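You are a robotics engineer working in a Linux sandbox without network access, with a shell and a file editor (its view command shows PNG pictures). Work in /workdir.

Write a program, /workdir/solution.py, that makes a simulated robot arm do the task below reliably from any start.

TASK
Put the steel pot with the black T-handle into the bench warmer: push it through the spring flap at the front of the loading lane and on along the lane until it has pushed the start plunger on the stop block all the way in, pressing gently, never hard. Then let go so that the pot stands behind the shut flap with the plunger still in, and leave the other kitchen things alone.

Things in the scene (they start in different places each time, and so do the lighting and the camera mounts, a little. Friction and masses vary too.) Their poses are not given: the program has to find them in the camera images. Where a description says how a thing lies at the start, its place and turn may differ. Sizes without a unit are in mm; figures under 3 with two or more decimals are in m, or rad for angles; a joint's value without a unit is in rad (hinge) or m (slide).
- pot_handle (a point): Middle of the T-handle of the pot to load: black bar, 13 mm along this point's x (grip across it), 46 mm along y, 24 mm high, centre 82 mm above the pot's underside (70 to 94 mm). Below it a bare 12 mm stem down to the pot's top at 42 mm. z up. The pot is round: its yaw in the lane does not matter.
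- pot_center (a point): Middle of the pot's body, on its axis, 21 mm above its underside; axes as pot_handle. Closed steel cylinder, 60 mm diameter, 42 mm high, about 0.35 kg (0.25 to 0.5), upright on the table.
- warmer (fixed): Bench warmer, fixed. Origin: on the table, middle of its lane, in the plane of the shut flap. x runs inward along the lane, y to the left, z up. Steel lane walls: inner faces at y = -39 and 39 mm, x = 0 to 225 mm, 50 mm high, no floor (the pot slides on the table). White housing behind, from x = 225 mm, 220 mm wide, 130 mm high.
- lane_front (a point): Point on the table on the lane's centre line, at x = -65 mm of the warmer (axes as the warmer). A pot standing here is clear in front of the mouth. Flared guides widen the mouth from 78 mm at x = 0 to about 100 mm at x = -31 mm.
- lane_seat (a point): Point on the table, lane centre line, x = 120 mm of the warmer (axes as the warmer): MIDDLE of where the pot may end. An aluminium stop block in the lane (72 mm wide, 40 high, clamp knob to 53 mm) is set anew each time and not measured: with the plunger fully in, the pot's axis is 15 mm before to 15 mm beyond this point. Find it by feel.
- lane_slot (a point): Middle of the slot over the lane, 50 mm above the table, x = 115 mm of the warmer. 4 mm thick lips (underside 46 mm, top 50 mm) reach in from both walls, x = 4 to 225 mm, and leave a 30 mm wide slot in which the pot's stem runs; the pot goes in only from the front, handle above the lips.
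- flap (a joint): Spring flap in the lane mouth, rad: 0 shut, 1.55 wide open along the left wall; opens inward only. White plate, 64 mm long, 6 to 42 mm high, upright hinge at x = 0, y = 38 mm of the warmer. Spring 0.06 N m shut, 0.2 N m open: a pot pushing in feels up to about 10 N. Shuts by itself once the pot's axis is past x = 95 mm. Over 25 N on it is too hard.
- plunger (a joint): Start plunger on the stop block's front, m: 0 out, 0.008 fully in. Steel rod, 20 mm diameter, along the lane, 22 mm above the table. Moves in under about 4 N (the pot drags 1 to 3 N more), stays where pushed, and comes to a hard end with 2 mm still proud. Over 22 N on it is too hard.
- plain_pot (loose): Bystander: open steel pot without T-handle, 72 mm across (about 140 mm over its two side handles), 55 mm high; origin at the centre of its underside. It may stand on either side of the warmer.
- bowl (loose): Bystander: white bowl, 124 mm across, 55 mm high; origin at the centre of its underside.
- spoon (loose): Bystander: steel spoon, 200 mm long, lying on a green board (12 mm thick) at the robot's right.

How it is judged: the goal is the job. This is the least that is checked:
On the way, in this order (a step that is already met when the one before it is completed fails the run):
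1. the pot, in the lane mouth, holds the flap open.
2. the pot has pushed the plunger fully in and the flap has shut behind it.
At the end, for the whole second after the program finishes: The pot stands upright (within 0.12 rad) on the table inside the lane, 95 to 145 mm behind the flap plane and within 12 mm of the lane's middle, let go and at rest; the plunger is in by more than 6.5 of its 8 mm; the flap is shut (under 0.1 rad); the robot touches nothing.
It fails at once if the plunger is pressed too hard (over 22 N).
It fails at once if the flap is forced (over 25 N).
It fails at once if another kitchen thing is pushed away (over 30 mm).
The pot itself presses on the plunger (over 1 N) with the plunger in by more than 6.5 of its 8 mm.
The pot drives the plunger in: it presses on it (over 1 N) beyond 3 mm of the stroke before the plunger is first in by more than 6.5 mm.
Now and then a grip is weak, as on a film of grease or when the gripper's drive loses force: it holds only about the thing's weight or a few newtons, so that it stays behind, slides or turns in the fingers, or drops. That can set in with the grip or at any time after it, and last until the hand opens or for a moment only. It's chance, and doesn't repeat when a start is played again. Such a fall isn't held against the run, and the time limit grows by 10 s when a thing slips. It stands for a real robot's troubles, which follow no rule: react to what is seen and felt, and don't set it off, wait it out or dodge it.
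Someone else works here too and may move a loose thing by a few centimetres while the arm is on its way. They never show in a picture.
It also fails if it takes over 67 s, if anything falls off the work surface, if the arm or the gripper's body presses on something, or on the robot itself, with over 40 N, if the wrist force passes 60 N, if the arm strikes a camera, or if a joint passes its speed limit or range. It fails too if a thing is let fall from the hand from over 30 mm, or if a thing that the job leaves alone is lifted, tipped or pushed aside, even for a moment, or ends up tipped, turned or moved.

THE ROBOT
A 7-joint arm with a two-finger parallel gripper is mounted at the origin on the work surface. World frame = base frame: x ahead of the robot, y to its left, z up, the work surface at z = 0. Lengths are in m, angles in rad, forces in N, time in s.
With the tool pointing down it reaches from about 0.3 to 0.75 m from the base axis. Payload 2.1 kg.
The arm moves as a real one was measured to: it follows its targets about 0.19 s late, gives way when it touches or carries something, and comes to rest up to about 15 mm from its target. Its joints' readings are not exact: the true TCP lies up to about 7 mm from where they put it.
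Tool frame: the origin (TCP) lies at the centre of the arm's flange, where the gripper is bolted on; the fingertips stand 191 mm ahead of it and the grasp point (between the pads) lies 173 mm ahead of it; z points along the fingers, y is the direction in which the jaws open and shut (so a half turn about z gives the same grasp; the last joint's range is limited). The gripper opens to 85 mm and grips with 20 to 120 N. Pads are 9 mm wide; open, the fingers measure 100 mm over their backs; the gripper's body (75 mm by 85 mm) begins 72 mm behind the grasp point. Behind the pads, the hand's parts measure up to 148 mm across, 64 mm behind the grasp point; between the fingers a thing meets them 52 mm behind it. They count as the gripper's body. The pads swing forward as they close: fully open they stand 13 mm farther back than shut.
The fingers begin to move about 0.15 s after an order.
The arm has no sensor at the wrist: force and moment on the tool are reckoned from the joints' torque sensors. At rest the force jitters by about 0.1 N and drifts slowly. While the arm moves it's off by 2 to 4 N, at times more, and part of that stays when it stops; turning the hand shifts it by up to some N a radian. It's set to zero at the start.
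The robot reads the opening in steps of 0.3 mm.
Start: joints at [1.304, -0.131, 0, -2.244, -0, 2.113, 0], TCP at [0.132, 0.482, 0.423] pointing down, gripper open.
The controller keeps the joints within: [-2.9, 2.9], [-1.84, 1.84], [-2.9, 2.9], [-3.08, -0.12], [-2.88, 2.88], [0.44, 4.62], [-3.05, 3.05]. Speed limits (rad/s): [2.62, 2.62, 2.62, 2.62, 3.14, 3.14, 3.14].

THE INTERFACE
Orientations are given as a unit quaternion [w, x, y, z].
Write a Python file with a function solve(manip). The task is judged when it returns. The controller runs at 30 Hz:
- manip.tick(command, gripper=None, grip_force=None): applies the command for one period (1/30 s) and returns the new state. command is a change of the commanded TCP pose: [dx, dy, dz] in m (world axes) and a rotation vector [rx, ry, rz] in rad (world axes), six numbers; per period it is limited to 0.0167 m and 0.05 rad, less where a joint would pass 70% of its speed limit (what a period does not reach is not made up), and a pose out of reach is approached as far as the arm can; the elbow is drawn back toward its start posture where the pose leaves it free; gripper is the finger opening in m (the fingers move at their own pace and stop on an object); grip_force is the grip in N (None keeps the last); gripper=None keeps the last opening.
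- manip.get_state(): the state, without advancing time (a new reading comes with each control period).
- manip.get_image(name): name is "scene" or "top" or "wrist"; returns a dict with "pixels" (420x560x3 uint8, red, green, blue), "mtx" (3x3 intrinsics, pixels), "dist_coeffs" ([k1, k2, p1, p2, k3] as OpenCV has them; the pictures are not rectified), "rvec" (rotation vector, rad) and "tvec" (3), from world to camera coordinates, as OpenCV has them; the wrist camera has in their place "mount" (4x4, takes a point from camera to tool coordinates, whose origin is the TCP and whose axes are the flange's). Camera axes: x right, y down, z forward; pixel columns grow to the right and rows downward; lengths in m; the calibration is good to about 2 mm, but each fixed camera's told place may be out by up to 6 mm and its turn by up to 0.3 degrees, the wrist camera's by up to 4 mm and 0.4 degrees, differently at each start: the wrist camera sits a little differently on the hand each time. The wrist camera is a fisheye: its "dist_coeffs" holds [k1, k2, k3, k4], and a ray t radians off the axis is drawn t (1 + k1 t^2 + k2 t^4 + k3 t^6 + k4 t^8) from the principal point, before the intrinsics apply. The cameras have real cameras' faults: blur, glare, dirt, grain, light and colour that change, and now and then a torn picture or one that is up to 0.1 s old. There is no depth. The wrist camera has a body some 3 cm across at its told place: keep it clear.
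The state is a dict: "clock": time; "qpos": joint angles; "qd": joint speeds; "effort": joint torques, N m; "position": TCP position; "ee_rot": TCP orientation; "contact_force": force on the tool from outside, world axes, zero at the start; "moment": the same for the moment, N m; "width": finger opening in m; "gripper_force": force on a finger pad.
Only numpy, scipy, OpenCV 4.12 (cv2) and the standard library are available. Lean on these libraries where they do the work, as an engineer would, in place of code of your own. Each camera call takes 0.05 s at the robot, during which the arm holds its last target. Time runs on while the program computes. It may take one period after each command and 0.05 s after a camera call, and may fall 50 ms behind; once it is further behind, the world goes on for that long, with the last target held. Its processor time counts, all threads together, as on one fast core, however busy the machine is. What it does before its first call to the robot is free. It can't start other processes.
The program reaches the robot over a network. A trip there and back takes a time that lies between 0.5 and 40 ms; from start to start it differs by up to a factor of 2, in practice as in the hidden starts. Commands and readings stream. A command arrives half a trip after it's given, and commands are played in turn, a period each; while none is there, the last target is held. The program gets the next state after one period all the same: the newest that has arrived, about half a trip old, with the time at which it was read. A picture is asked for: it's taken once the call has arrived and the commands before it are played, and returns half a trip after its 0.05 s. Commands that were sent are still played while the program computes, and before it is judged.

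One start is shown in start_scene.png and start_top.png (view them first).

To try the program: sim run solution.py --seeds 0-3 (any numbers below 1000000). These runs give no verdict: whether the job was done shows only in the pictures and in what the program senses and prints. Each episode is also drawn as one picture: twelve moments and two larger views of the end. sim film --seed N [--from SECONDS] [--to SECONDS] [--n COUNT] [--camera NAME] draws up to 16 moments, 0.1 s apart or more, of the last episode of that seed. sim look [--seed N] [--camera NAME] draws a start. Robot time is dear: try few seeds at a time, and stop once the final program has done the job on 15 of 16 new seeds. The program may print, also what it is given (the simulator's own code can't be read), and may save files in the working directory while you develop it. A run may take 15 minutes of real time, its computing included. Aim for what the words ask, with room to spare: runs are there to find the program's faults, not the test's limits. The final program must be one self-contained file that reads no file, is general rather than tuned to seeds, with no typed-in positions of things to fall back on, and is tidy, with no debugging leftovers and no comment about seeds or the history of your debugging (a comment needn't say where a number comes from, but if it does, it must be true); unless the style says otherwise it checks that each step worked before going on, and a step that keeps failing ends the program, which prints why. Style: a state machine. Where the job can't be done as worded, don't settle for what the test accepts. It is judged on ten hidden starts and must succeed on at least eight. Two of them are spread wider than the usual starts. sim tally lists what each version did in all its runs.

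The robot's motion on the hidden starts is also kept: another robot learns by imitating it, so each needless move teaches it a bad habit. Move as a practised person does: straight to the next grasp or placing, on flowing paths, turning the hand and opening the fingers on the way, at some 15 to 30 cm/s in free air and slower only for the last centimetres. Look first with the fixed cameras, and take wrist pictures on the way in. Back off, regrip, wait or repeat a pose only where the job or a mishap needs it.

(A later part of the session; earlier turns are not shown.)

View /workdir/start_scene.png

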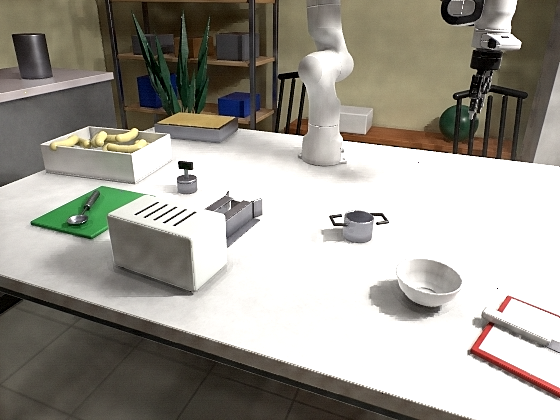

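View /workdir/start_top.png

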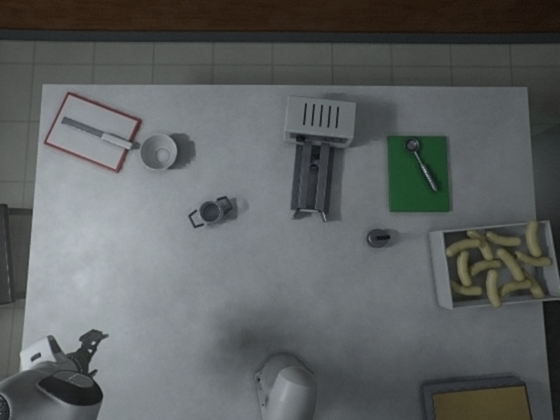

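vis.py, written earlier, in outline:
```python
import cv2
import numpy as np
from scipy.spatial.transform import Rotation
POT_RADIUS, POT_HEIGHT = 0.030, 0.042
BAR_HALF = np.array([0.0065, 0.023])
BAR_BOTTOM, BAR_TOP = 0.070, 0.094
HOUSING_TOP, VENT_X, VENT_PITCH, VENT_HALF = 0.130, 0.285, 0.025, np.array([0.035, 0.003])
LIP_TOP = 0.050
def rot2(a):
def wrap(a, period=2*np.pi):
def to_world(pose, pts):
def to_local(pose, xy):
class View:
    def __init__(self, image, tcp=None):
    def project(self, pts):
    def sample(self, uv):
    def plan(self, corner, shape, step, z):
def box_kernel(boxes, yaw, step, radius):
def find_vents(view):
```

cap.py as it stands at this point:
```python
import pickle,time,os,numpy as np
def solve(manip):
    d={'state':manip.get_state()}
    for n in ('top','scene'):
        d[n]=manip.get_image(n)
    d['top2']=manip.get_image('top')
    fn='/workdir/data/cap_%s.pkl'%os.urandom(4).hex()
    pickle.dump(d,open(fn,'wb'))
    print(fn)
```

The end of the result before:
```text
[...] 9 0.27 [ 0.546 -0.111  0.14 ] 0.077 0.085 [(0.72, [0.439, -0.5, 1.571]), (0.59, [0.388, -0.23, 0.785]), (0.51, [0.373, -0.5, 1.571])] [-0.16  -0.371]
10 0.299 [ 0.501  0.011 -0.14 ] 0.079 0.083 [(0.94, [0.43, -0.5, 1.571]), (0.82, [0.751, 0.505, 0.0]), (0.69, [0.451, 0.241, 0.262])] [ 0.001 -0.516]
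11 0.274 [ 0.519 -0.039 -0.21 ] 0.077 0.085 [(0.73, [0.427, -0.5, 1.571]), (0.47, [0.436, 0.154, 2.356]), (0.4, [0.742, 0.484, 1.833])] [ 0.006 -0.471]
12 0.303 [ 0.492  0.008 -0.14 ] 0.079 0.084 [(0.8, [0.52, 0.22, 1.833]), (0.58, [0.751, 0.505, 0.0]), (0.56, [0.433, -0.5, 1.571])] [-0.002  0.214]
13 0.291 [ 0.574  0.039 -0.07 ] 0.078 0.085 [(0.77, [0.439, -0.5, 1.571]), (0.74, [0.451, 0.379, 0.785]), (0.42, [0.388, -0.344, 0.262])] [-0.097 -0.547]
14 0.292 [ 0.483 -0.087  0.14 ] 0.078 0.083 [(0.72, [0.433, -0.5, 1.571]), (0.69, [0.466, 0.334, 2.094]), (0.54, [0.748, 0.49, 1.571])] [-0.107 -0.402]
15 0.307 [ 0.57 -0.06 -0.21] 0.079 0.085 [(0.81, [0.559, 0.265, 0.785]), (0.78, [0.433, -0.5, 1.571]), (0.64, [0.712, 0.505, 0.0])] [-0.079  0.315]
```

```bash
cd /workdir; cat > exp1.py <<'E'
import sys,pickle,os
sys.path.insert(0,'/workdir')
from vis import *
def solve(m):
    log=[];pics=[]
    s=m.get_state()
    top=m.get_image('top');v=View(top);_,w=find_vents(v)
    c=bar_candidates(v,np.array([0.3,-0.42]),(128,280),0.003,40)
    pot=[p for a,p in c if not(-0.04<to_local(w,p)[0]<0.4 and abs(to_local(w,p)[1])<0.07)][0]
    R0=Rotation.from_quat(s['ee_rot'],scalar_first=True)
    cmd=np.r_[s['position'],np.arctan2(R0.as_matrix()[1,0],R0.as_matrix()[0,0])]
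    def tick(t,tag,g=None,f=None):
        nonlocal cmd,s
        d=t-cmd;s=m.tick([*d[:3],0,0,d[3]],g,f);cmd=t.copy();log.append((tag,cmd,s))
    def move(t,T,tag,g=None,f=None,hold=0):
        a=cmd.copy();n=int(T*30)
        for i in range(1,n+1):
            u=i/n;tick(a+(np.array(t)-a)*(3*u*u-2*u**3),tag,g,f)
        for i in range(int(hold*30)):tick(cmd,tag+'h',g,f)
    def pic(tag):
        im=m.get_image('wrist');pics.append((tag,im,s,m.get_state()))
    def fix(t,tag):
        for k in range(30):
            e=np.r_[np.array(t[:3])-s['position'],0];tick(cmd+0.07*e,tag)
    yaw=pot[2] if pot[2]>0.3 else pot[2]+np.pi
    yaw=pot[2]
    move([*pot[:2],0.36,yaw],4,'over',0.06,hold=1);pic('over')
    move([*pot[:2],0.30,yaw],0.6,'d',hold=0.6);pic('d1');fix([*pot[:2],0.30],'fix');pic('d2')
    move(cmd+[0,0,-0.045,0],0.8,'d',hold=.3);fix([*pot[:2],0.255],'fix');pic('d3')
    move(cmd,0.1,'grip',0.0,100,hold=1.2);pic('grip')
    off=cmd-np.r_[s['position'],cmd[3]]
    move(cmd+[0,0,0.03,0],0.6,'lift',hold=.8);pic('lift')
    fr=to_world(w,[-0.09,0]);lp=to_local(w,pot);via=to_world(w,[-0.1,lp[1]*0.7])
    move([*via,cmd[2],w[2]+np.pi/2],1,'via');pic('via')
    move([*fr,cmd[2],w[2]+np.pi/2],1,'front',hold=.6);pic('front');fix([*fr,0.27],'fix');pic('front2')
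    move(cmd+[0,0,-0.022,0],2,'down',hold=.6);pic('down')
    f0=s['contact_force'].copy();u=np.r_[rot2(w[2])[:,0],0,0]
    for i in range(300):
        tick(cmd+u*0.001,'push')
        if i%40==0:pic('push')
        F=-(s['contact_force']-f0)@u[:3]
        if F>(13 if to_local(w,s['position'])[0]>0.08 else 20):break
    move(cmd,0.1,'hold',hold=1);pic('hold')
    move(cmd-u*0.005,0.3,'back',hold=.4)
    move(cmd,0.1,'open',0.04,hold=1);pic('open')
    move(cmd+[0,0,0.08,0],1,'up',hold=.4);pic('up')
    fn='/workdir/data/cap_%s.pkl'%os.urandom(4).hex()
    pickle.dump(dict(log=log,pics=pics,w=w,pot=pot,top=top),open(fn,'wb'));print(fn)
E
cat > run.sh <<'E'
#!/bin/bash
# run.sh prog seeds prefix
sim run $1 --seeds $2 | awk -v p=$3 '/^seed/{s=$2; sub(":","",s)} /data\/cap_/{system("mv "$1" data/"p s".pkl"); next} {print}'
E
chmod +x run.sh; ./run.sh exp1.py 3 e
```

```text
seed 3: ran (35.3 s, 0.12 s of it while the program computed)
  peaks (forces smoothed over 0.04 s; joint_speed as a share of its limit): {'wrist_N': 54.18, 'joint_speed': 0.44}; upsets: ['pot was moved 25 mm at 2.9 s']
  printed:
seed 3 drawn, picture: /workdir/pics/film_17_3.png
1 run
```

```bash
cd /workdir; cat > v4.py <<'E'
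import pickle,sys
from vis import *
np.set_printoptions(precision=1,suppress=True,linewidth=200)
d=pickle.load(open(sys.argv[1],'rb'));w=d['w']
for i,(tag,c,s) in enumerate(d['log']):
    if i%8==0:
        R=Rotation.from_quat(s['ee_rot'],scalar_first=True).as_matrix()
        print(i,tag,round(s['clock'],2),'cmd',c[:3]*1e3,'err',(s['position']-c[:3])*1e3,'tilt',R[:2,2]*1e3,'yaw',round(1e3*wrap(np.arctan2(R[1,0],R[0,0])-c[3])),'F',s['contact_force'],'loc',to_local(w,s['position'])*1e3,'w',round(s['width']*1e3,1),round(s['gripper_force'],1))
I=[cv2.putText(p[1]['pixels'][...,::-1].copy(),p[0],(5,20),0,0.7,(0,0,255),2) for p in d['pics']]
I+=[I[0]*0]*(-len(I)%4)
cv2.imwrite('m.png',np.vstack([np.hstack(I[i:i+4]) for i in range(0,len(I),4)]))
E
python3 v4.py data/e3.pkl
```

View /workdir/m.png

```text
0 over 0.21 cmd [132.  482.3 423.4] err [-0.1  0.1  0. ] tilt [0.4 1.6] yaw 0 F [-0.2 -0.   0.1] loc [-423.1  532.5] w 85.3 0.0
8 over 0.47 cmd [137.6 471.7 422.4] err [-4.8 10.5  1. ] tilt [0.2 1.6] yaw 15 F [-0.6 -0.2 -0.5] loc [-422.2  532.2] w 65.9 0.0
16 over 0.74 cmd [151.2 446.  420. ] err [-8.4 28.7 -0.2] tilt [-3.8 -6.2] yaw 32 F [ 0.5 -0.  -2.1] loc [-412.2  524.7] w 60.0 0.0
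24 over 1.01 cmd [171.6 407.5 416.3] err [-10.7  40.7  -0.3] tilt [-12.8 -15. ] yaw 40 F [ 0.4 -0.9 -1.9] loc [-394.1  498.2] w 60.0 0.0
32 over 1.27 cmd [197.5 358.6 411.7] err [-13.   48.2   1.6] tilt [-18.1 -20.1] yaw 46 F [-0.7  0.6 -1.6] loc [-370.5  456.8] w 60.0 0.0
40 over 1.54 cmd [227.7 301.7 406.3] err [-14.3  53.1   2.6] tilt [-19.8 -23.2] yaw 50 F [-0.3 -1.3 -2.5] loc [-341.6  404.8] w 60.0 0.0
48 over 1.81 cmd [260.8 239.1 400.3] err [-14.7  55.3   3.3] tilt [-20.5 -20.4] yaw 55 F [ 0.6 -2.2 -2.2] loc [-308.9  344.4] w 60.0 0.0
56 over 2.08 cmd [295.7 173.3 394.1] err [-15.4  54.9   3.9] tilt [-19.8 -14.5] yaw 59 F [ 0.2  0.2 -1.7] loc [-274.7  278.1] w 60.0 0.0
64 over 2.34 cmd [331.  106.5 387.8] err [-17.3  52.2   5.1] tilt [-21.3 -10.1] yaw 61 F [ 0.2 -0.7 -1.7] loc [-241.3  208.8] w 60.0 0.0
72 over 2.61 cmd [365.6  41.3 381.6] err [-22.3  48.3   7.2] tilt [-12.5   4.5] yaw 60 F [ 0.5 -0.8 -0.8] loc [-211.7  139.6] w 60.0 0.0
80 over 2.88 cmd [398.1 -20.1 375.7] err [-29.1  45.    6.8] tilt [-0.2 19.3] yaw 57 F [-0.3 -2.4 -0.8] loc [-186.    74.9] w 60.0 0.0
88 over 3.14 cmd [427.3 -75.2 370.5] err [-28.7  40.9   7.7] tilt [8.4 5.9] yaw 56 F [ 0.  -1.4 -1.1] loc [-156.4   15.6] w 60.0 0.0
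96 over 3.41 cmd [ 452.  -121.7  366.1] err [-25.8  35.5   7.5] tilt [ 6.7 -0.3] yaw 48 F [-0.2 -2.1 -1.2] loc [-128.8  -36.2] w 60.0 0.0
104 over 3.67 cmd [ 470.8 -157.3  362.7] err [-20.7  28.4   6.4] tilt [ 2.2 -1.9] yaw 36 F [-1.6 -2.  -2.9] loc [-104.9  -78.9] w 60.0 0.0
112 over 3.94 cmd [ 482.5 -179.4  360.6] err [-14.3  17.2   4.4] tilt [-2.  -4.3] yaw 19 F [ 0.5 -1.3 -1.3] loc [ -86.7 -112.2] w 60.0 0.0
120 overh 4.21 cmd [ 486. -186.  360.] err [-6.   5.5  1.7] tilt [-4.1 -9.4] yaw 1 F [ 0.2 -1.  -0.7] loc [ -75.  -130.5] w 60.0 0.0
128 overh 4.47 cmd [ 486. -186.  360.] err [-1.6  2.3 -0.2] tilt [ -6.8 -12.5] yaw -4 F [-1.6 -2.  -0.5] loc [ -70.6 -133.7] w 60.0 0.0
136 overh 4.74 cmd [ 486. -186.  360.] err [-1.3  2.6 -0.2] tilt [ -6.6 -12.6] yaw -4 F [-1.7 -1.7 -0.5] loc [ -70.3 -133.4] w 60.0 0.0
144 overh 5.01 cmd [ 486. -186.  360.] err [-1.3  2.5 -0.2] tilt [ -6.6 -12.6] yaw -4 F [-1.9 -1.5 -0.5] loc [ -70.3 -133.5] w 60.0 0.0
152 d 5.33 cmd [ 486.  -186.   355.6] err [-1.3  2.4  4.2] tilt [ -6.6 -12.6] yaw -4 F [-1.6 -1.4 -0.6] loc [ -70.3 -133.6] w 60.0 0.0
160 d 5.6 cmd [ 486.  -186.   320.2] err [ 0.2  2.  32.5] tilt [ -6.3 -11.2] yaw -5 F [ 0.8 -1.7 -0.8] loc [ -68.8 -134. ] w 60.0 0.0
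168 dh 5.87 cmd [ 486. -186.  300.] err [ 1.8  1.8 16. ] tilt [ -8.7 -11.9] yaw -4 F [ 0.3 -1.5 -2.8] loc [ -67.2 -134.2] w 60.0 0.0
176 dh 6.13 cmd [ 486. -186.  300.] err [ 2.6  1.6 -2.1] tilt [-19.5 -11.7] yaw -4 F [ 0.1  0.  -1.5] loc [ -66.4 -134.4] w 60.0 0.0
184 dh 6.4 cmd [ 486. -186.  300.] err [ 2.5  1.1 -2.3] tilt [-17.8  -9.5] yaw -5 F [ 0.4 -0.2 -0.5] loc [ -66.5 -134.9] w 60.0 0.0
192 fix 6.73 cmd [ 484.8 -186.5  301.2] err [ 3.7  1.4 -3.8] tilt [-17.1  -7.1] yaw -6 F [0.3 0.1 0.4] loc [ -66.5 -135.1] w 60.0 0.0
200 fix 7.0 cmd [ 483.4 -186.9  302.7] err [ 4.7  1.  -5.5] tilt [-16.7  -5.1] yaw -8 F [-0.4 -0.5  0.3] loc [ -66.8 -135.9] w 60.0 0.0
208 fix 7.27 cmd [ 482.3 -186.7  304.1] err [ 5.7  0.2 -5.9] tilt [-14.1  -3.5] yaw -9 F [ 0.  -1.5 -0.4] loc [ -67.  -136.5] w 60.0 0.0
216 d 7.6 cmd [ 481.3 -186.4  304.4] err [ 6.7 -0.3 -4.3] tilt [-9.7 -2.1] yaw -9 F [-0.1 -2.1 -1.4] loc [ -67.  -136.7] w 60.0 0.0
224 d 7.87 cmd [ 481.3 -186.4  290.4] err [ 6.5 -0.2  9.5] tilt [-9.8 -0.7] yaw -10 F [ 0.6 -1.8 -1.2] loc [ -67.2 -136.6] w 60.0 0.0
232 d 8.13 cmd [ 481.3 -186.4  268.9] err [ 3.4  1.  20.2] tilt [-7.1 -2.2] yaw -9 F [-0.8 -3.  -1.4] loc [ -70.3 -135.4] w 60.0 0.0
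240 dh 8.4 cmd [ 481.3 -186.4  259.7] err [ 3.4  1.1 23.6] tilt [-2.3 -3.6] yaw -5 F [-3.  -1.1 12.4] loc [ -70.3 -135.3] w 60.0 7.0
248 dh 8.67 cmd [ 481.3 -186.4  259.7] err [ 3.3  0.8 23.6] tilt [-1.8 -2.3] yaw -4 F [-3.5 -0.6 13.4] loc [ -70.4 -135.6] w 60.0 7.7
256 fix 8.93 cmd [ 482.1 -186.6  243.9] err [ 2.7  0.9 39.3] tilt [ 3.3 -2.9] yaw -4 F [-4.4  0.3 18.5] loc [ -70.2 -135.7] w 60.0 10.1
264 fix 9.2 cmd [ 482.5 -186.7  228.1] err [ 3.7  0.7 54.9] tilt [16.4 -6.8] yaw -2 F [-6.9  0.4 28.5] loc [ -68.9 -136. ] w 60.0 15.0
272 fix 9.47 cmd [ 482.  -186.6  212.5] err [ 5.8  0.1 70.5] tilt [ 30.3 -10.9] yaw 0 F [-8.6  0.8 37.8] loc [ -67.2 -136.5] w 60.0 19.7
280 grip 9.79 cmd [ 481.  -186.3  200.7] err [ 8.8 -1.1 82. ] tilt [ 49.4 -14.6] yaw 0 F [-9.1  1.4 48. ] loc [ -65.2 -137.4] w 60.0 24.7
288 griph 10.06 cmd [ 481.  -186.3  200.7] err [11.9  3.  85.6] tilt [ 66.5 -13.6] yaw 3 F [-7.7  5.6 49.7] loc [ -62.1 -133.3] w 35.6 25.7
296 griph 10.32 cmd [ 481.  -186.3  200.7] err [15.5  6.6 86.3] tilt [ 85.5 -18.9] yaw 12 F [-7.3  4.7 47.8] loc [ -58.5 -129.7] w 0.3 24.8
304 griph 10.59 cmd [ 481.  -186.3  200.7] err [15.7  6.  86.2] tilt [ 88.7 -20.1] yaw 11 F [-7.9  5.8 47.5] loc [ -58.3 -130.3] w 0.3 24.7
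312 griph 10.86 cmd [ 481.  -186.3  200.7] err [15.6  5.9 86.2] tilt [ 88.9 -19.6] yaw 11 F [-7.9  5.8 47.9] loc [ -58.3 -130.4] w 0.3 24.9
320 lift 11.18 cmd [ 481.  -186.3  203. ] err [15.6  5.8 83.9] tilt [ 89.1 -19.1] yaw 11 F [-8.   5.9 48.4] loc [ -58.4 -130.5] w 0.3 25.1
328 lift 11.45 cmd [ 481.  -186.3  220.7] err [15.6  5.7 66.4] tilt [ 89.5 -18.9] yaw 11 F [-6.9  5.5 42.5] loc [ -58.4 -130.6] w 0.3 22.3
336 lifth 11.72 cmd [ 481.  -186.3  230.7] err [15.6  5.7 56.6] tilt [ 90.  -18.8] yaw 10 F [-5.1  4.8 33.7] loc [ -58.4 -130.6] w 0.3 17.9
344 lifth 11.98 cmd [ 481.  -186.3  230.7] err [15.6  5.6 56.6] tilt [ 90.2 -18.5] yaw 10 F [-4.8  4.7 33.3] loc [ -58.4 -130.7] w 0.3 17.8
352 lifth 12.25 cmd [ 481.  -186.3  230.7] err [15.6  5.6 56.6] tilt [ 90.3 -18.1] yaw 10 F [-4.8  4.7 33.3] loc [ -58.4 -130.8] w 0.3 17.8
360 via 12.58 cmd [ 480.9 -186.2  230.7] err [15.6  5.4 56.6] tilt [ 90.4 -17.8] yaw 6 F [-4.8  4.8 33.3] loc [ -58.4 -130.8] w 0.3 17.8
368 via 12.85 cmd [ 475.4 -177.4  230.7] err [21.2 -3.  56.5] tilt [ 90.1 -18.2] yaw -225 F [-2.6  3.  33. ] loc [ -58.4 -130.4] w 0.0 17.4
376 via 13.12 cmd [ 465.4 -161.7  230.7] err [ 30.7 -16.4  56.3] tilt [ 90.6 -25.8] yaw -420 F [ 2.  -4.5 32. ] loc [ -58.9 -128.1] w -0.0 16.5
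384 via 13.38 cmd [ 456.9 -148.2  230.7] err [ 32.9 -20.8  56.1] tilt [ 99.3 -34.1] yaw -459 F [ 4.7 -5.3 31.1] loc [ -65.2 -119.1] w -0.0 16.1
392 front 13.72 cmd [ 455.3 -142.5  230.7] err [ 27.2 -14.3  56.1] tilt [103.7 -35.5] yaw -212 F [ 3.7 -4.4 29.7] loc [ -72.5 -106.9] w -0.0 15.6
400 front 13.98 cmd [ 458.  -116.2  230.7] err [ 23.4 -36.6  56.1] tilt [103.1 -37.3] yaw -176 F [ 1.5 -7.2 31.3] loc [ -73.5 -102.8] w -0.0 16.2
408 front 14.25 cmd [462.  -79.  230.7] err [ 20.2 -49.8  56.1] tilt [100.4 -33.6] yaw -156 F [-1.  -8.1 31.5] loc [-72.9 -78.8] w -0.0 16.9
416 front 14.52 cmd [464.7 -52.7 230.7] err [ 14.  -44.4  57.1] tilt [ 93.1 -35.9] yaw -157 F [-7.4 -8.8 36.9] loc [-76.2 -47.1] w -0.0 19.0
424 fronth 14.78 cmd [465.  -50.  230.7] err [17.2 -9.  57.5] tilt [ 94.8 -28.7] yaw -140 F [-1.2  2.8 28.2] loc [-72.8  -9. ] w -0.0 14.4
432 fronth 15.05 cmd [465.  -50.  230.7] err [ 3.6  6.4 17.8] tilt [13.7 -8.1] yaw -133 F [-2.4  0.3 -3. ] loc [-86.4   6.4] w -0.0 0.7
440 fix 15.38 cmd [465.1 -50.1 239.7] err [ -0.7  -0.3 -12.7] tilt [-14.7   0.5] yaw -149 F [-0.3 -0.5 -0.9] loc [-90.5  -0.4] w 0.0 0.0
448 fix 15.65 cmd [464.6 -49.9 262.4] err [  3.6  -0.3 -26.4] tilt [ 2.6 -3.5] yaw -148 F [ 0.4  0.1 -0.9] loc [-86.8  -0.2] w -0.0 0.0
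456 fix 15.92 cmd [462.3 -49.6 276. ] err [  6.9  -0.8 -17.6] tilt [ 9.5 -9. ] yaw -154 F [-0.1 -0.8 -1. ] loc [-85.8  -0.5] w 0.0 0.0
464 fix 16.18 cmd [460.2 -49.5 278.4] err [ 8.  -0.6 -6.1] tilt [ 12.8 -11.5] yaw -155 F [-0.7 -1.1 -1. ] loc [-86.7  -0.1] w 0.0 0.0
472 down 16.51 cmd [459.6 -49.5 277.4] err [ 7.9 -0.7 -4.2] tilt [ 11.5 -11.4] yaw -156 F [-1.1 -0.9 -0.7] loc [-87.5  -0.2] w 0.0 0.0
480 down 16.77 cmd [459.6 -49.5 275.2] err [ 7.3 -0.7 -2.6] tilt [  9.9 -11.5] yaw -156 F [-1.7 -1.1 -1.5] loc [-88.1  -0.2] w 0.0 0.0
488 down 17.04 cmd [459.6 -49.5 271.6] err [ 6.3 -0.6 -0.1] tilt [  7.2 -11.4] yaw -155 F [-1.  -0.  -1.2] loc [-89.1  -0. ] w 0.0 0.0
496 down 17.31 cmd [459.6 -49.5 267.4] err [ 4.8 -0.4  2.6] tilt [  3.1 -11.2] yaw -155 F [ 0.3  0.5 -0.6] loc [-90.6   0.2] w 0.0 0.0
504 down 17.57 cmd [459.6 -49.5 263. ] err [ 3.4 -0.2  4.8] tilt [ -2.2 -10.7] yaw -155 F [-0.   0.2 -1.2] loc [-92.    0.3] w 0.0 0.0
512 down 17.84 cmd [459.6 -49.5 259.2] err [ 2.8 -0.1  4.8] tilt [-10.2  -9.5] yaw -155 F [ 0.5  0.3 -1.1] loc [-92.6   0.4] w 0.0 0.0
520 down 18.11 cmd [459.6 -49.5 256.6] err [ 2.9 -0.1  4. ] tilt [-12.4  -8.8] yaw -155 F [ 0.1 -1.1 -0.8] loc [-92.5   0.4] w 0.0 0.0
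528 downh 18.38 cmd [459.6 -49.5 255.8] err [ 3.1 -0.1  2.4] tilt [-12.9  -8.5] yaw -155 F [ 1.5 -1.8 -0.3] loc [-92.4   0.4] w 0.0 0.0
536 downh 18.64 cmd [459.6 -49.5 255.8] err [ 3.1 -0.1  1.8] tilt [-13.2  -8.6] yaw -155 F [ 1.5 -2.2 -1. ] loc [-92.4   0.4] w 0.0 0.0
544 downh 18.91 cmd [459.6 -49.5 255.8] err [ 3.1 -0.1  1.8] tilt [-13.2  -8.8] yaw -155 F [ 1.5 -2.  -0.9] loc [-92.4   0.4] w 0.0 0.0
552 push 19.3 cmd [466.6 -49.5 255.8] err [-3.8  0.1  1.8] tilt [-12.2  -9.1] yaw -155 F [ 1.1 -2.  -0.5] loc [-92.2   0.6] w 0.0 0.0
560 push 19.57 cmd [474.6 -49.5 255.8] err [-9.   0.5  1.8] tilt [-9.2 -9.2] yaw -153 F [ 0.2 -1.6 -1.2] loc [-89.4   1. ] w 0.0 0.0
568 push 19.83 cmd [482.6 -49.5 255.8] err [-9.2  0.4  2. ] tilt [-3.4 -9.2] yaw -152 F [ 0.1  0.  -0.9] loc [-81.6   0.9] w 0.0 0.0
576 push 20.1 cmd [490.6 -49.5 255.8] err [-9.   0.3  1.5] tilt [ 1.6 -9.1] yaw -150 F [-0.9 -1.  -2.1] loc [-73.5   0.8] w 0.0 0.0
584 push 20.37 cmd [498.6 -49.5 255.8] err [-9.   0.2  1.2] tilt [ 7.  -9.1] yaw -149 F [-1.7  0.7 -1.6] loc [-65.4   0.7] w 0.0 0.0
592 push 20.7 cmd [506.6 -49.5 255.8] err [-8.   0.   0.6] tilt [12.8 -9.1] yaw -148 F [-1.1 -0.6 -1.1] loc [-56.5   0.6] w 0.0 0.0
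600 push 20.97 cmd [514.6 -49.5 255.8] err [-8.9 -0.   0.6] tilt [18.5 -9.2] yaw -146 F [ 0.3 -0.2 -1.7] loc [-49.4   0.5] w 0.0 0.0
608 push 21.23 cmd [522.6 -49.5 255.8] err [-9.  -0.1  0.4] tilt [20.8 -9.2] yaw -145 F [-1.1 -0.9 -0.4] loc [-41.4   0.4] w 0.0 0.0
616 push 21.5 cmd [530.6 -49.5 255.8] err [-9.  -0.2  0.5] tilt [20.9 -9. ] yaw -144 F [ 0.2 -0.9 -1.6] loc [-33.4   0.3] w 0.0 0.0
624 push 21.77 cmd [538.6 -49.5 255.8] err [-9.1 -0.3  0.6] tilt [20.8 -8.8] yaw -143 F [-0.2 -0.6 -0.5] loc [-25.5   0.3] w 0.0 0.0
632 push 22.09 cmd [546.6 -49.5 255.8] err [-8.3 -0.3  0.4] tilt [20.7 -8.7] yaw -142 F [-0.6 -0.2 -2.2] loc [-16.7   0.2] w 0.0 0.0
640 push 22.36 cmd [554.6 -49.5 255.8] err [-9.2 -0.4  0.6] tilt [20.6 -8.6] yaw -141 F [-0.6 -0.5 -0.3] loc [-9.6  0.1] w 0.0 0.0
648 push 22.62 cmd [562.6 -49.5 255.8] err [-9.3 -0.4  0.7] tilt [20.7 -8.5] yaw -140 F [-0.7 -1.2 -1.5] loc [-1.7  0.1] w 0.0 0.0
656 push 22.89 cmd [570.6 -49.5 255.8] err [-9.3 -0.5  0.7] tilt [20.6 -8.2] yaw -139 F [ 0.1 -0.5 -1.1] loc [6.3 0. ] w 0.0 0.0
664 push 23.16 cmd [578.6 -49.5 255.8] err [-9.3 -0.5  0.7] tilt [20.5 -7.9] yaw -138 F [-0.2  0.1 -1.9] loc [14.2 -0. ] w 0.0 0.0
672 push 23.48 cmd [586.6 -49.5 255.8] err [-8.5 -0.6  0.6] tilt [20.4 -7.5] yaw -137 F [ 0.2 -0.1 -2. ] loc [23.  -0.1] w 0.0 0.0
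680 push 23.75 cmd [594.6 -49.5 255.8] err [-9.5 -0.6  0.8] tilt [20.3 -7.3] yaw -137 F [-1.   0.1 -1.1] loc [30.1 -0.1] w 0.0 0.0
688 push 24.02 cmd [602.6 -49.5 255.8] err [-9.5 -0.6  0.9] tilt [20.3 -7. ] yaw -136 F [-0.7 -0.4 -0.5] loc [38.  -0.1] w 0.0 0.0
696 push 24.28 cmd [610.6 -49.5 255.8] err [-9.6 -0.7  0.9] tilt [20.2 -6.7] yaw -135 F [-1.2  0.3 -1.2] loc [46.  -0.2] w 0.0 0.0
704 push 24.55 cmd [618.6 -49.5 255.8] err [-9.6 -0.7  0.9] tilt [20.1 -6.4] yaw -135 F [-0.2 -0.6 -1.4] loc [53.9 -0.2] w 0.0 0.0
712 push 24.88 cmd [626.6 -49.5 255.8] err [-8.7 -0.8  0.7] tilt [20.  -6.1] yaw -134 F [-0.9 -0.5 -1.9] loc [62.8 -0.2] w 0.0 0.0
720 push 25.15 cmd [634.6 -49.5 255.8] err [-9.7 -0.8  1. ] tilt [19.8 -5.9] yaw -134 F [-1.   0.1 -1. ] loc [69.8 -0.3] w 0.0 0.0
728 push 25.42 cmd [642.6 -49.5 255.8] err [-9.8 -0.8  1.1] tilt [19.7 -5.6] yaw -133 F [-0.8 -0.2 -1.3] loc [77.8 -0.3] w 0.0 0.0
736 push 25.68 cmd [650.6 -49.5 255.8] err [-9.9 -0.9  1.1] tilt [19.6 -5.3] yaw -132 F [-0.9 -1.5 -1.2] loc [85.7 -0.3] w 0.0 0.0
744 push 25.95 cmd [658.6 -49.5 255.8] err [-9.9 -0.9  1.1] tilt [19.4 -5. ] yaw -132 F [ 0.3 -0.1 -1.8] loc [93.7 -0.4] w 0.0 0.0
752 push 26.28 cmd [666.6 -49.5 255.8] err [-9.  -0.9  0.9] tilt [19.3 -4.8] yaw -132 F [-0.7  0.1 -1.9] loc [102.6  -0.4] w 0.0 0.0
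760 push 26.55 cmd [674.6 -49.5 255.8] err [-10.   -0.9   1.1] tilt [19.  -4.7] yaw -132 F [ 0.3 -0.3 -1.7] loc [109.6  -0.4] w 0.0 0.0
768 push 26.82 cmd [682.6 -49.5 255.8] err [-10.1  -0.9   1.3] tilt [18.8 -4.5] yaw -132 F [-0.7 -1.7 -2.1] loc [117.5  -0.4] w 0.0 0.0
776 push 27.08 cmd [690.6 -49.5 255.8] err [-10.1  -1.    1.2] tilt [18.6 -4.3] yaw -132 F [-0.6 -0.9 -1.1] loc [125.4  -0.4] w 0.0 0.0
784 push 27.35 cmd [698.6 -49.5 255.8] err [-10.2  -1.    1.3] tilt [18.3 -4.1] yaw -132 F [-1.3 -1.8 -1.8] loc [133.4  -0.5] w 0.0 0.0
792 push 27.68 cmd [706.6 -49.5 255.8] err [-9.2 -1.   1. ] tilt [18.2 -3.9] yaw -132 F [-0.5 -1.8 -2.2] loc [142.3  -0.5] w 0.0 0.0
800 push 27.95 cmd [714.6 -49.5 255.8] err [-10.2  -1.    1.3] tilt [17.6 -3.7] yaw -132 F [-1.  -2.3 -0.8] loc [149.4  -0.5] w 0.0 0.0
808 push 28.22 cmd [722.6 -49.5 255.8] err [-10.3  -1.1   1.5] tilt [17.3 -3.6] yaw -132 F [-0.9 -1.2 -1. ] loc [157.2  -0.5] w 0.0 0.0
816 push 28.48 cmd [730.6 -49.5 255.8] err [-10.4  -1.1   1.4] tilt [16.9 -3.4] yaw -132 F [-0.6  0.1 -2.1] loc [165.2  -0.6] w 0.0 0.0
824 push 28.75 cmd [738.6 -49.5 255.8] err [-10.4  -1.1   1.5] tilt [16.4 -3.2] yaw -132 F [ 0.1 -0.2 -2. ] loc [173.2  -0.6] w 0.0 0.0
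832 push 29.07 cmd [746.6 -49.5 255.8] err [-9.5 -1.2  1.2] tilt [16.2 -3. ] yaw -133 F [-0.5 -0.7 -1.5] loc [182.1  -0.7] w 0.0 0.0
840 push 29.34 cmd [754.6 -49.5 255.8] err [-10.3  -1.2   1.5] tilt [15.2 -2.7] yaw -133 F [-1.4 -0.9 -1.6] loc [189.2  -0.7] w 0.0 0.0
848 hold 29.61 cmd [759.6 -49.5 255.8] err [-10.7  -1.5   3.4] tilt [-3.4 -1.8] yaw -133 F [-5.7  0.3  1.8] loc [193.8  -1. ] w -0.0 0.0
856 holdh 29.88 cmd [759.6 -49.5 255.8] err [-8.8 -1.6  4.8] tilt [-11.2  -1.5] yaw -133 F [-7.2  0.3  3.2] loc [195.7  -1.1] w -0.0 0.0
864 holdh 30.14 cmd [759.6 -49.5 255.8] err [-8.7 -1.6  4.8] tilt [-12.   -1.5] yaw -133 F [-7.   0.2  3.3] loc [195.8  -1.1] w -0.0 0.0
872 holdh 30.41 cmd [759.6 -49.5 255.8] err [-8.7 -1.6  4.8] tilt [-12.   -1.6] yaw -133 F [-7.1  0.1  3.3] loc [195.8  -1.1] w -0.0 0.0
880 back 30.73 cmd [758.9 -49.5 255.8] err [-8.1 -1.6  4.8] tilt [-12.   -1.7] yaw -133 F [-7.   0.2  3.3] loc [195.8  -1.1] w -0.0 0.0
888 backh 31.0 cmd [754.6 -49.5 255.8] err [-3.7 -1.6  4.8] tilt [-12.   -1.7] yaw -133 F [-7.1  0.2  3.3] loc [195.8  -1.1] w -0.0 0.0
896 backh 31.27 cmd [754.6 -49.5 255.8] err [-3.7 -1.6  4.8] tilt [-12.   -1.7] yaw -133 F [-7.   0.2  3.3] loc [195.8  -1.1] w -0.0 0.0
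904 openh 31.53 cmd [754.6 -49.5 255.8] err [-3.8 -1.6  4.8] tilt [-12.2  -1.7] yaw -133 F [-13.9   1.6  11.5] loc [195.8  -1.1] w 0.6 0.0
912 openh 31.8 cmd [754.6 -49.5 255.8] err [-6.6 -1.2 10.3] tilt [-33.8  -0.1] yaw -133 F [-6.6 -1.3  0.8] loc [193.   -0.7] w 38.9 2.5
920 openh 32.07 cmd [754.6 -49.5 255.8] err [-6.5 -1.1 10.3] tilt [-33.4  -0.2] yaw -133 F [-10.5   0.    6.6] loc [193.   -0.6] w 40.0 6.7
928 openh 32.33 cmd [754.6 -49.5 255.8] err [-6.5 -1.1 10.3] tilt [-33.4  -0.3] yaw -133 F [-10.9  -0.4   5.5] loc [193.   -0.6] w 40.0 6.2
936 up 32.67 cmd [754.6 -49.5 259.7] err [-6.5 -1.1  6.4] tilt [-33.4  -0.3] yaw -133 F [-11.3  -0.5   5.8] loc [193.   -0.6] w 40.0 6.2
944 up 32.93 cmd [754.6 -49.5 284. ] err [ -6.5  -1.1 -17.3] tilt [-32.7  -0.3] yaw -133 F [-7.4 -0.8 -0.6] loc [193.1  -0.6] w 40.0 2.7
952 up 33.2 cmd [754.6 -49.5 315.1] err [ -3.5  -1.6 -36.2] tilt [-20.6  -1.6] yaw -134 F [-4.9 -0.8 -6. ] loc [196.1  -1.1] w 40.0 2.0
960 up 33.47 cmd [754.6 -49.5 334.8] err [ -0.8  -2.1 -27. ] tilt [-4.5 -3.5] yaw -134 F [ 0.2 -0.8 -2.5] loc [198.8  -1.5] w 40.0 0.0
968 uph 33.73 cmd [754.6 -49.5 335.8] err [ 1.2 -1.7 -3.2] tilt [14.7 -4.8] yaw -134 F [-0.   0.3 -1.5] loc [200.7  -1.2] w 40.0 0.0
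```

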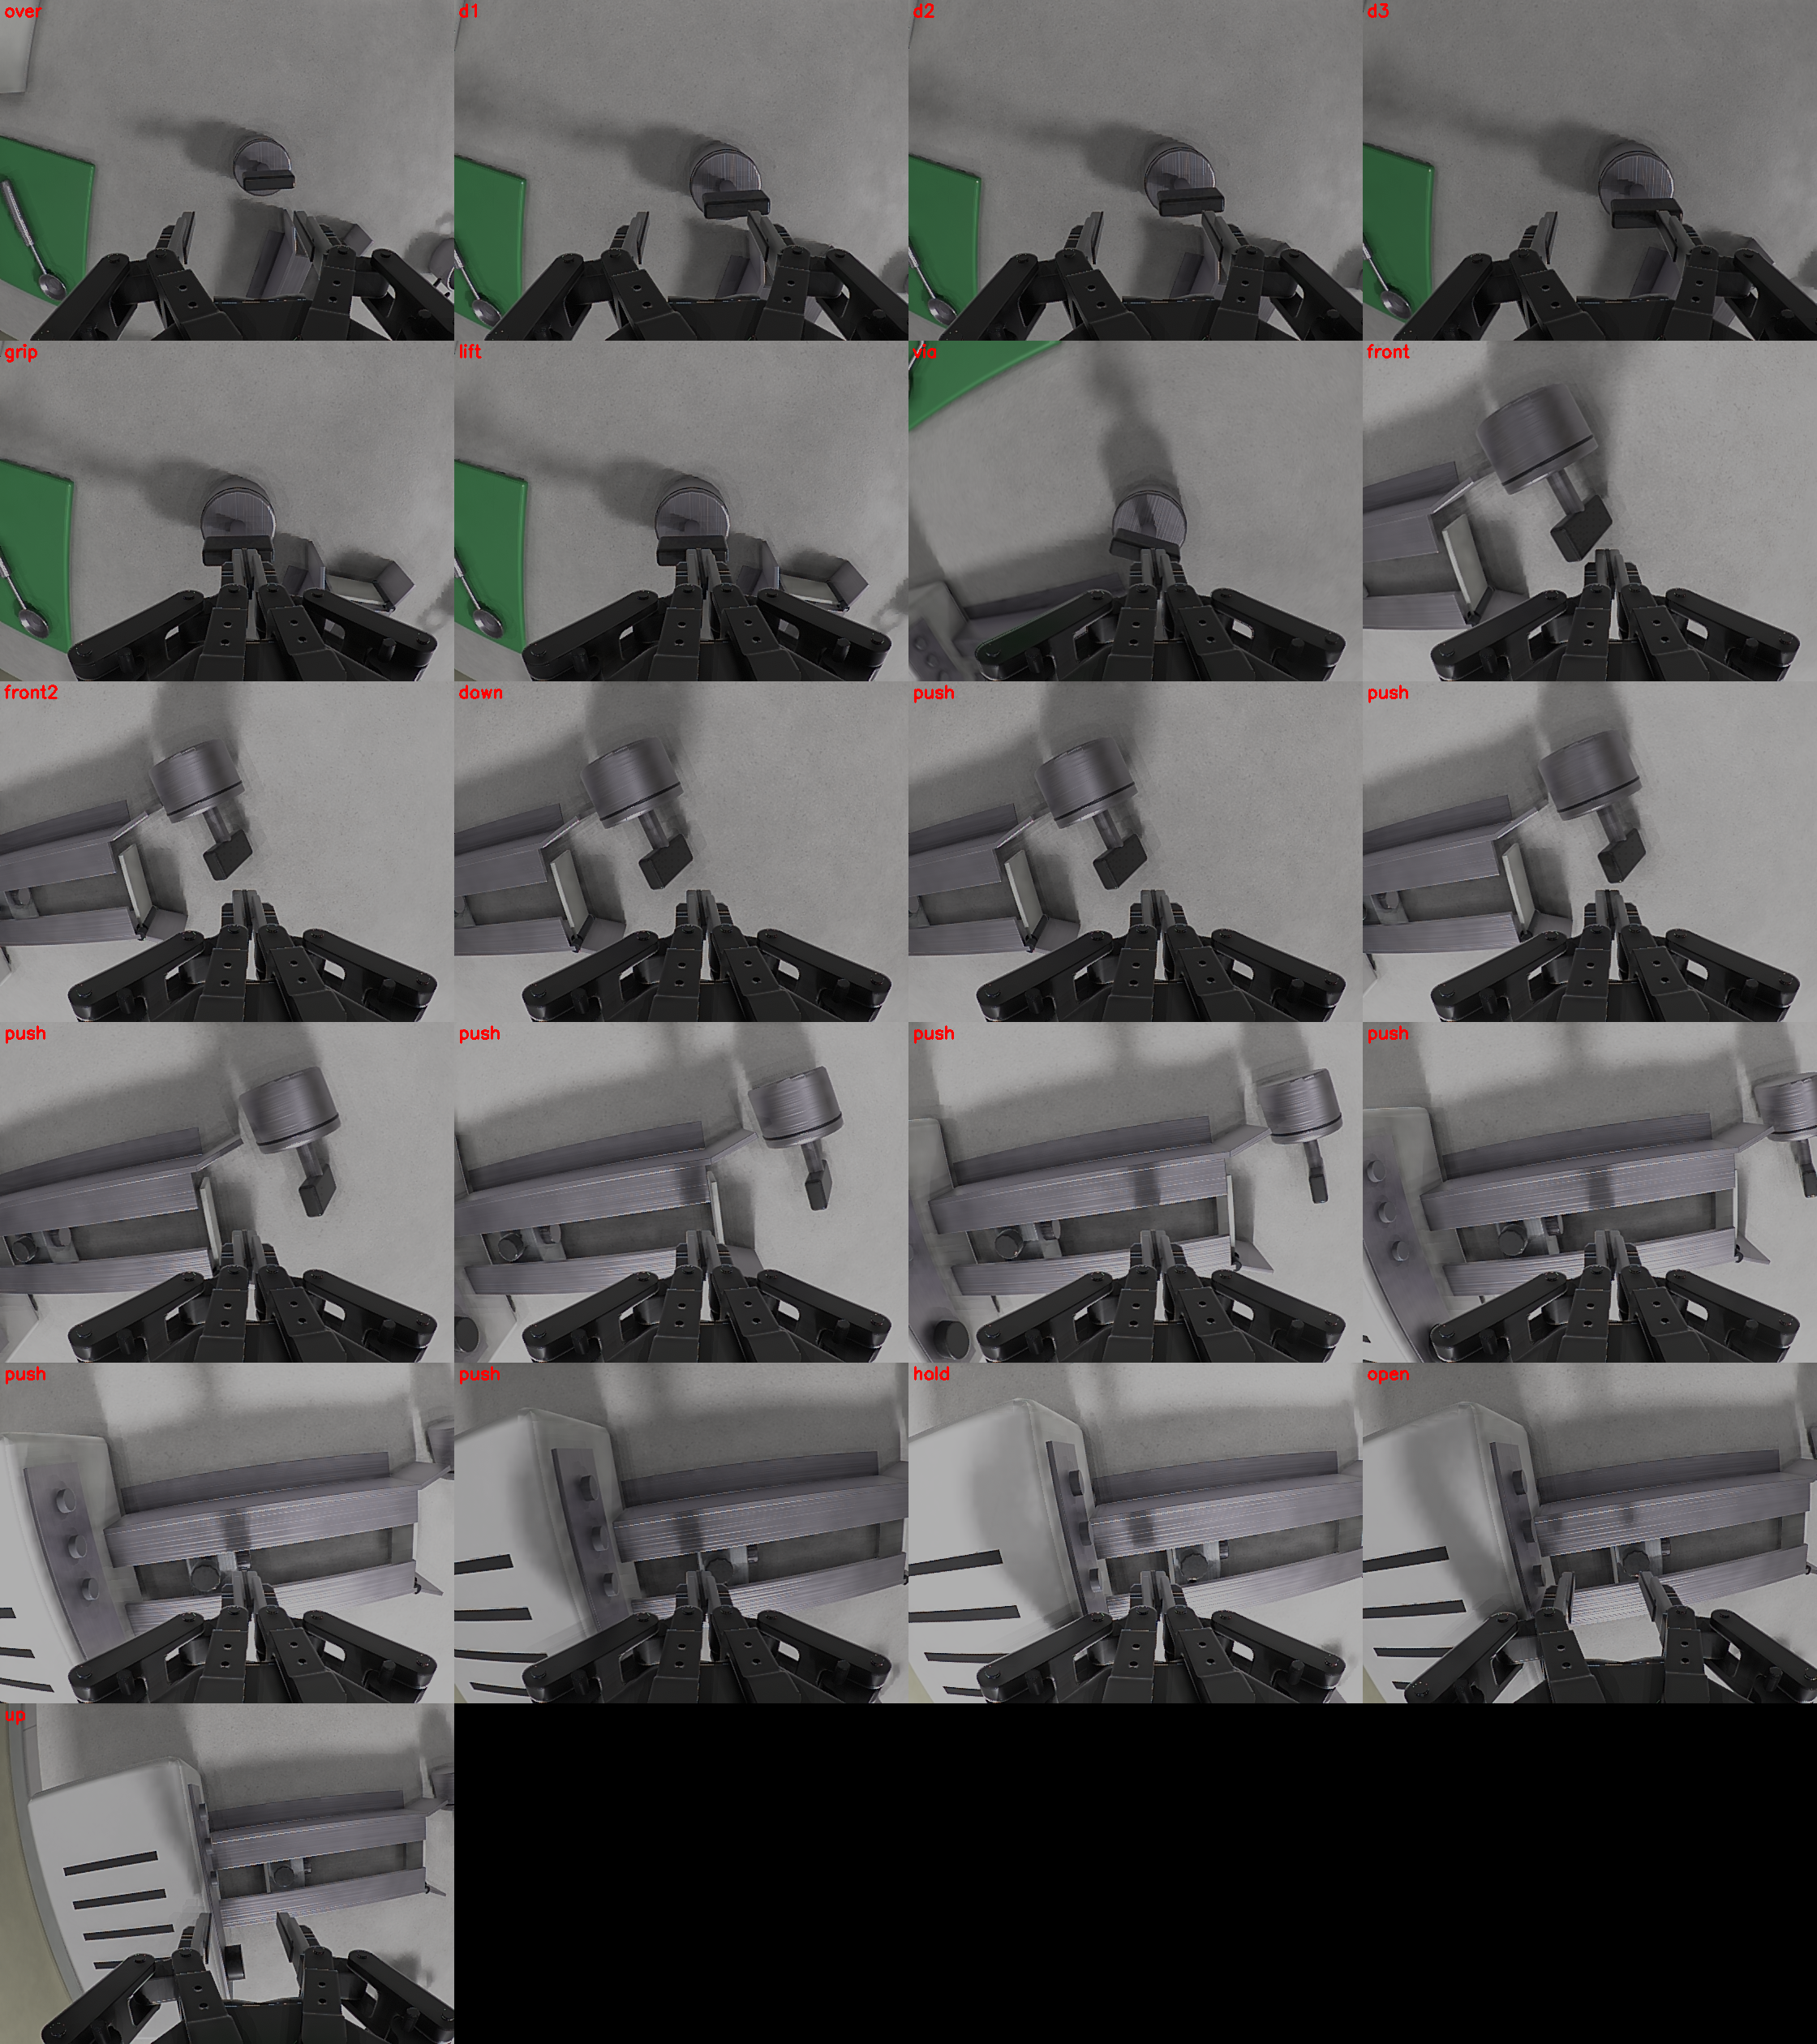

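```bash
cd /workdir; cat > v5.py <<'E'
import pickle,sys
from vis import *
from scipy.optimize import least_squares
d=pickle.load(open('data/e3.pkl','rb'));w=d['w']
def tcp(s): return s['position'],Rotation.from_quat(s['ee_rot'],scalar_first=True).as_matrix()
O=[]
for k,z in ((9,0.05),(14,0.05),(20,0.05),(20,0.13)):
    tag,im,s,s2=d['pics'][k];v=View(im,tcp(s2));print(s['clock'],s2['clock'])
    x0=0.50 if z<0.1 else 0.62
    p=v.plan(np.array([x0,-0.15]),(904,600),0.0003333,z);p=np.clip(np.exp(p)*1.4,0,255).astype('u1').T
    O.append(p)
cv2.imwrite('m.png',np.vstack([np.hstack(O[:2]),np.hstack(O[2:])]))
L=d['log'];t=np.array([l[2]['clock'] for l in L]);c=np.array([l[1][:3] for l in L]);p=np.array([l[2]['position'] for l in L])
from scipy.signal import lfilter
for sl,ax in ((slice(0,145),1),(slice(148,190),2),(slice(930,975),2)):
    def r(x):
        cc=np.interp(t[sl]-x[0],t[sl],c[sl,ax]);a=np.exp(-1/30/x[1]);y=lfilter([1-a],[1,-a],cc-cc[0])+cc[0]
        return (y-p[sl,ax]+x[2])*1e3
    o=least_squares(r,[0.05,0.1,0]);print(o.x,np.std(o.fun))
for i in range(148,186):print(i,round(t[i],3),(c[i,2]*1e3).round(1),(p[i,2]*1e3).round(1))
E
python3 v5.py
```

View /workdir/m.png

```text
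18.9417 19.0
24.6167 24.6833
33.9333 34.0
33.9333 34.0
[0.20446821 0.00085674 0.00323212] 3.6816858460361126
[ 0.25133379  0.00074878 -0.00153862] 0.759143245112041
[0.24803993 0.20391847 0.00937788] 2.2284899466079833
148 5.142 360.0 359.8
149 5.175 360.0 359.8
150 5.267 359.5 359.8
151 5.3 357.9 359.8
152 5.333 355.6 359.8
153 5.367 352.4 359.8
154 5.4 348.7 359.7
155 5.433 344.4 359.5
156 5.467 339.8 359.0
157 5.5 335.0 358.2
158 5.533 330.0 356.9
159 5.567 325.0 355.1
160 5.6 320.2 352.7
161 5.633 315.6 349.5
162 5.667 311.3 345.7
163 5.7 307.6 341.3
164 5.733 304.4 336.5
165 5.767 302.1 331.3
166 5.8 300.5 326.1
167 5.833 300.0 321.0
168 5.867 300.0 316.0
169 5.9 300.0 311.5
170 5.933 300.0 307.6
171 5.967 300.0 304.4
172 6.0 300.0 301.8
173 6.033 300.0 300.0
174 6.067 300.0 298.8
175 6.1 300.0 298.1
176 6.133 300.0 297.9
177 6.167 300.0 297.9
178 6.2 300.0 297.9
179 6.233 300.0 297.8
180 6.267 300.0 297.8
181 6.3 300.0 297.8
182 6.333 300.0 297.7
183 6.367 300.0 297.7
184 6.4 300.0 297.7
185 6.433 300.0 297.6
```

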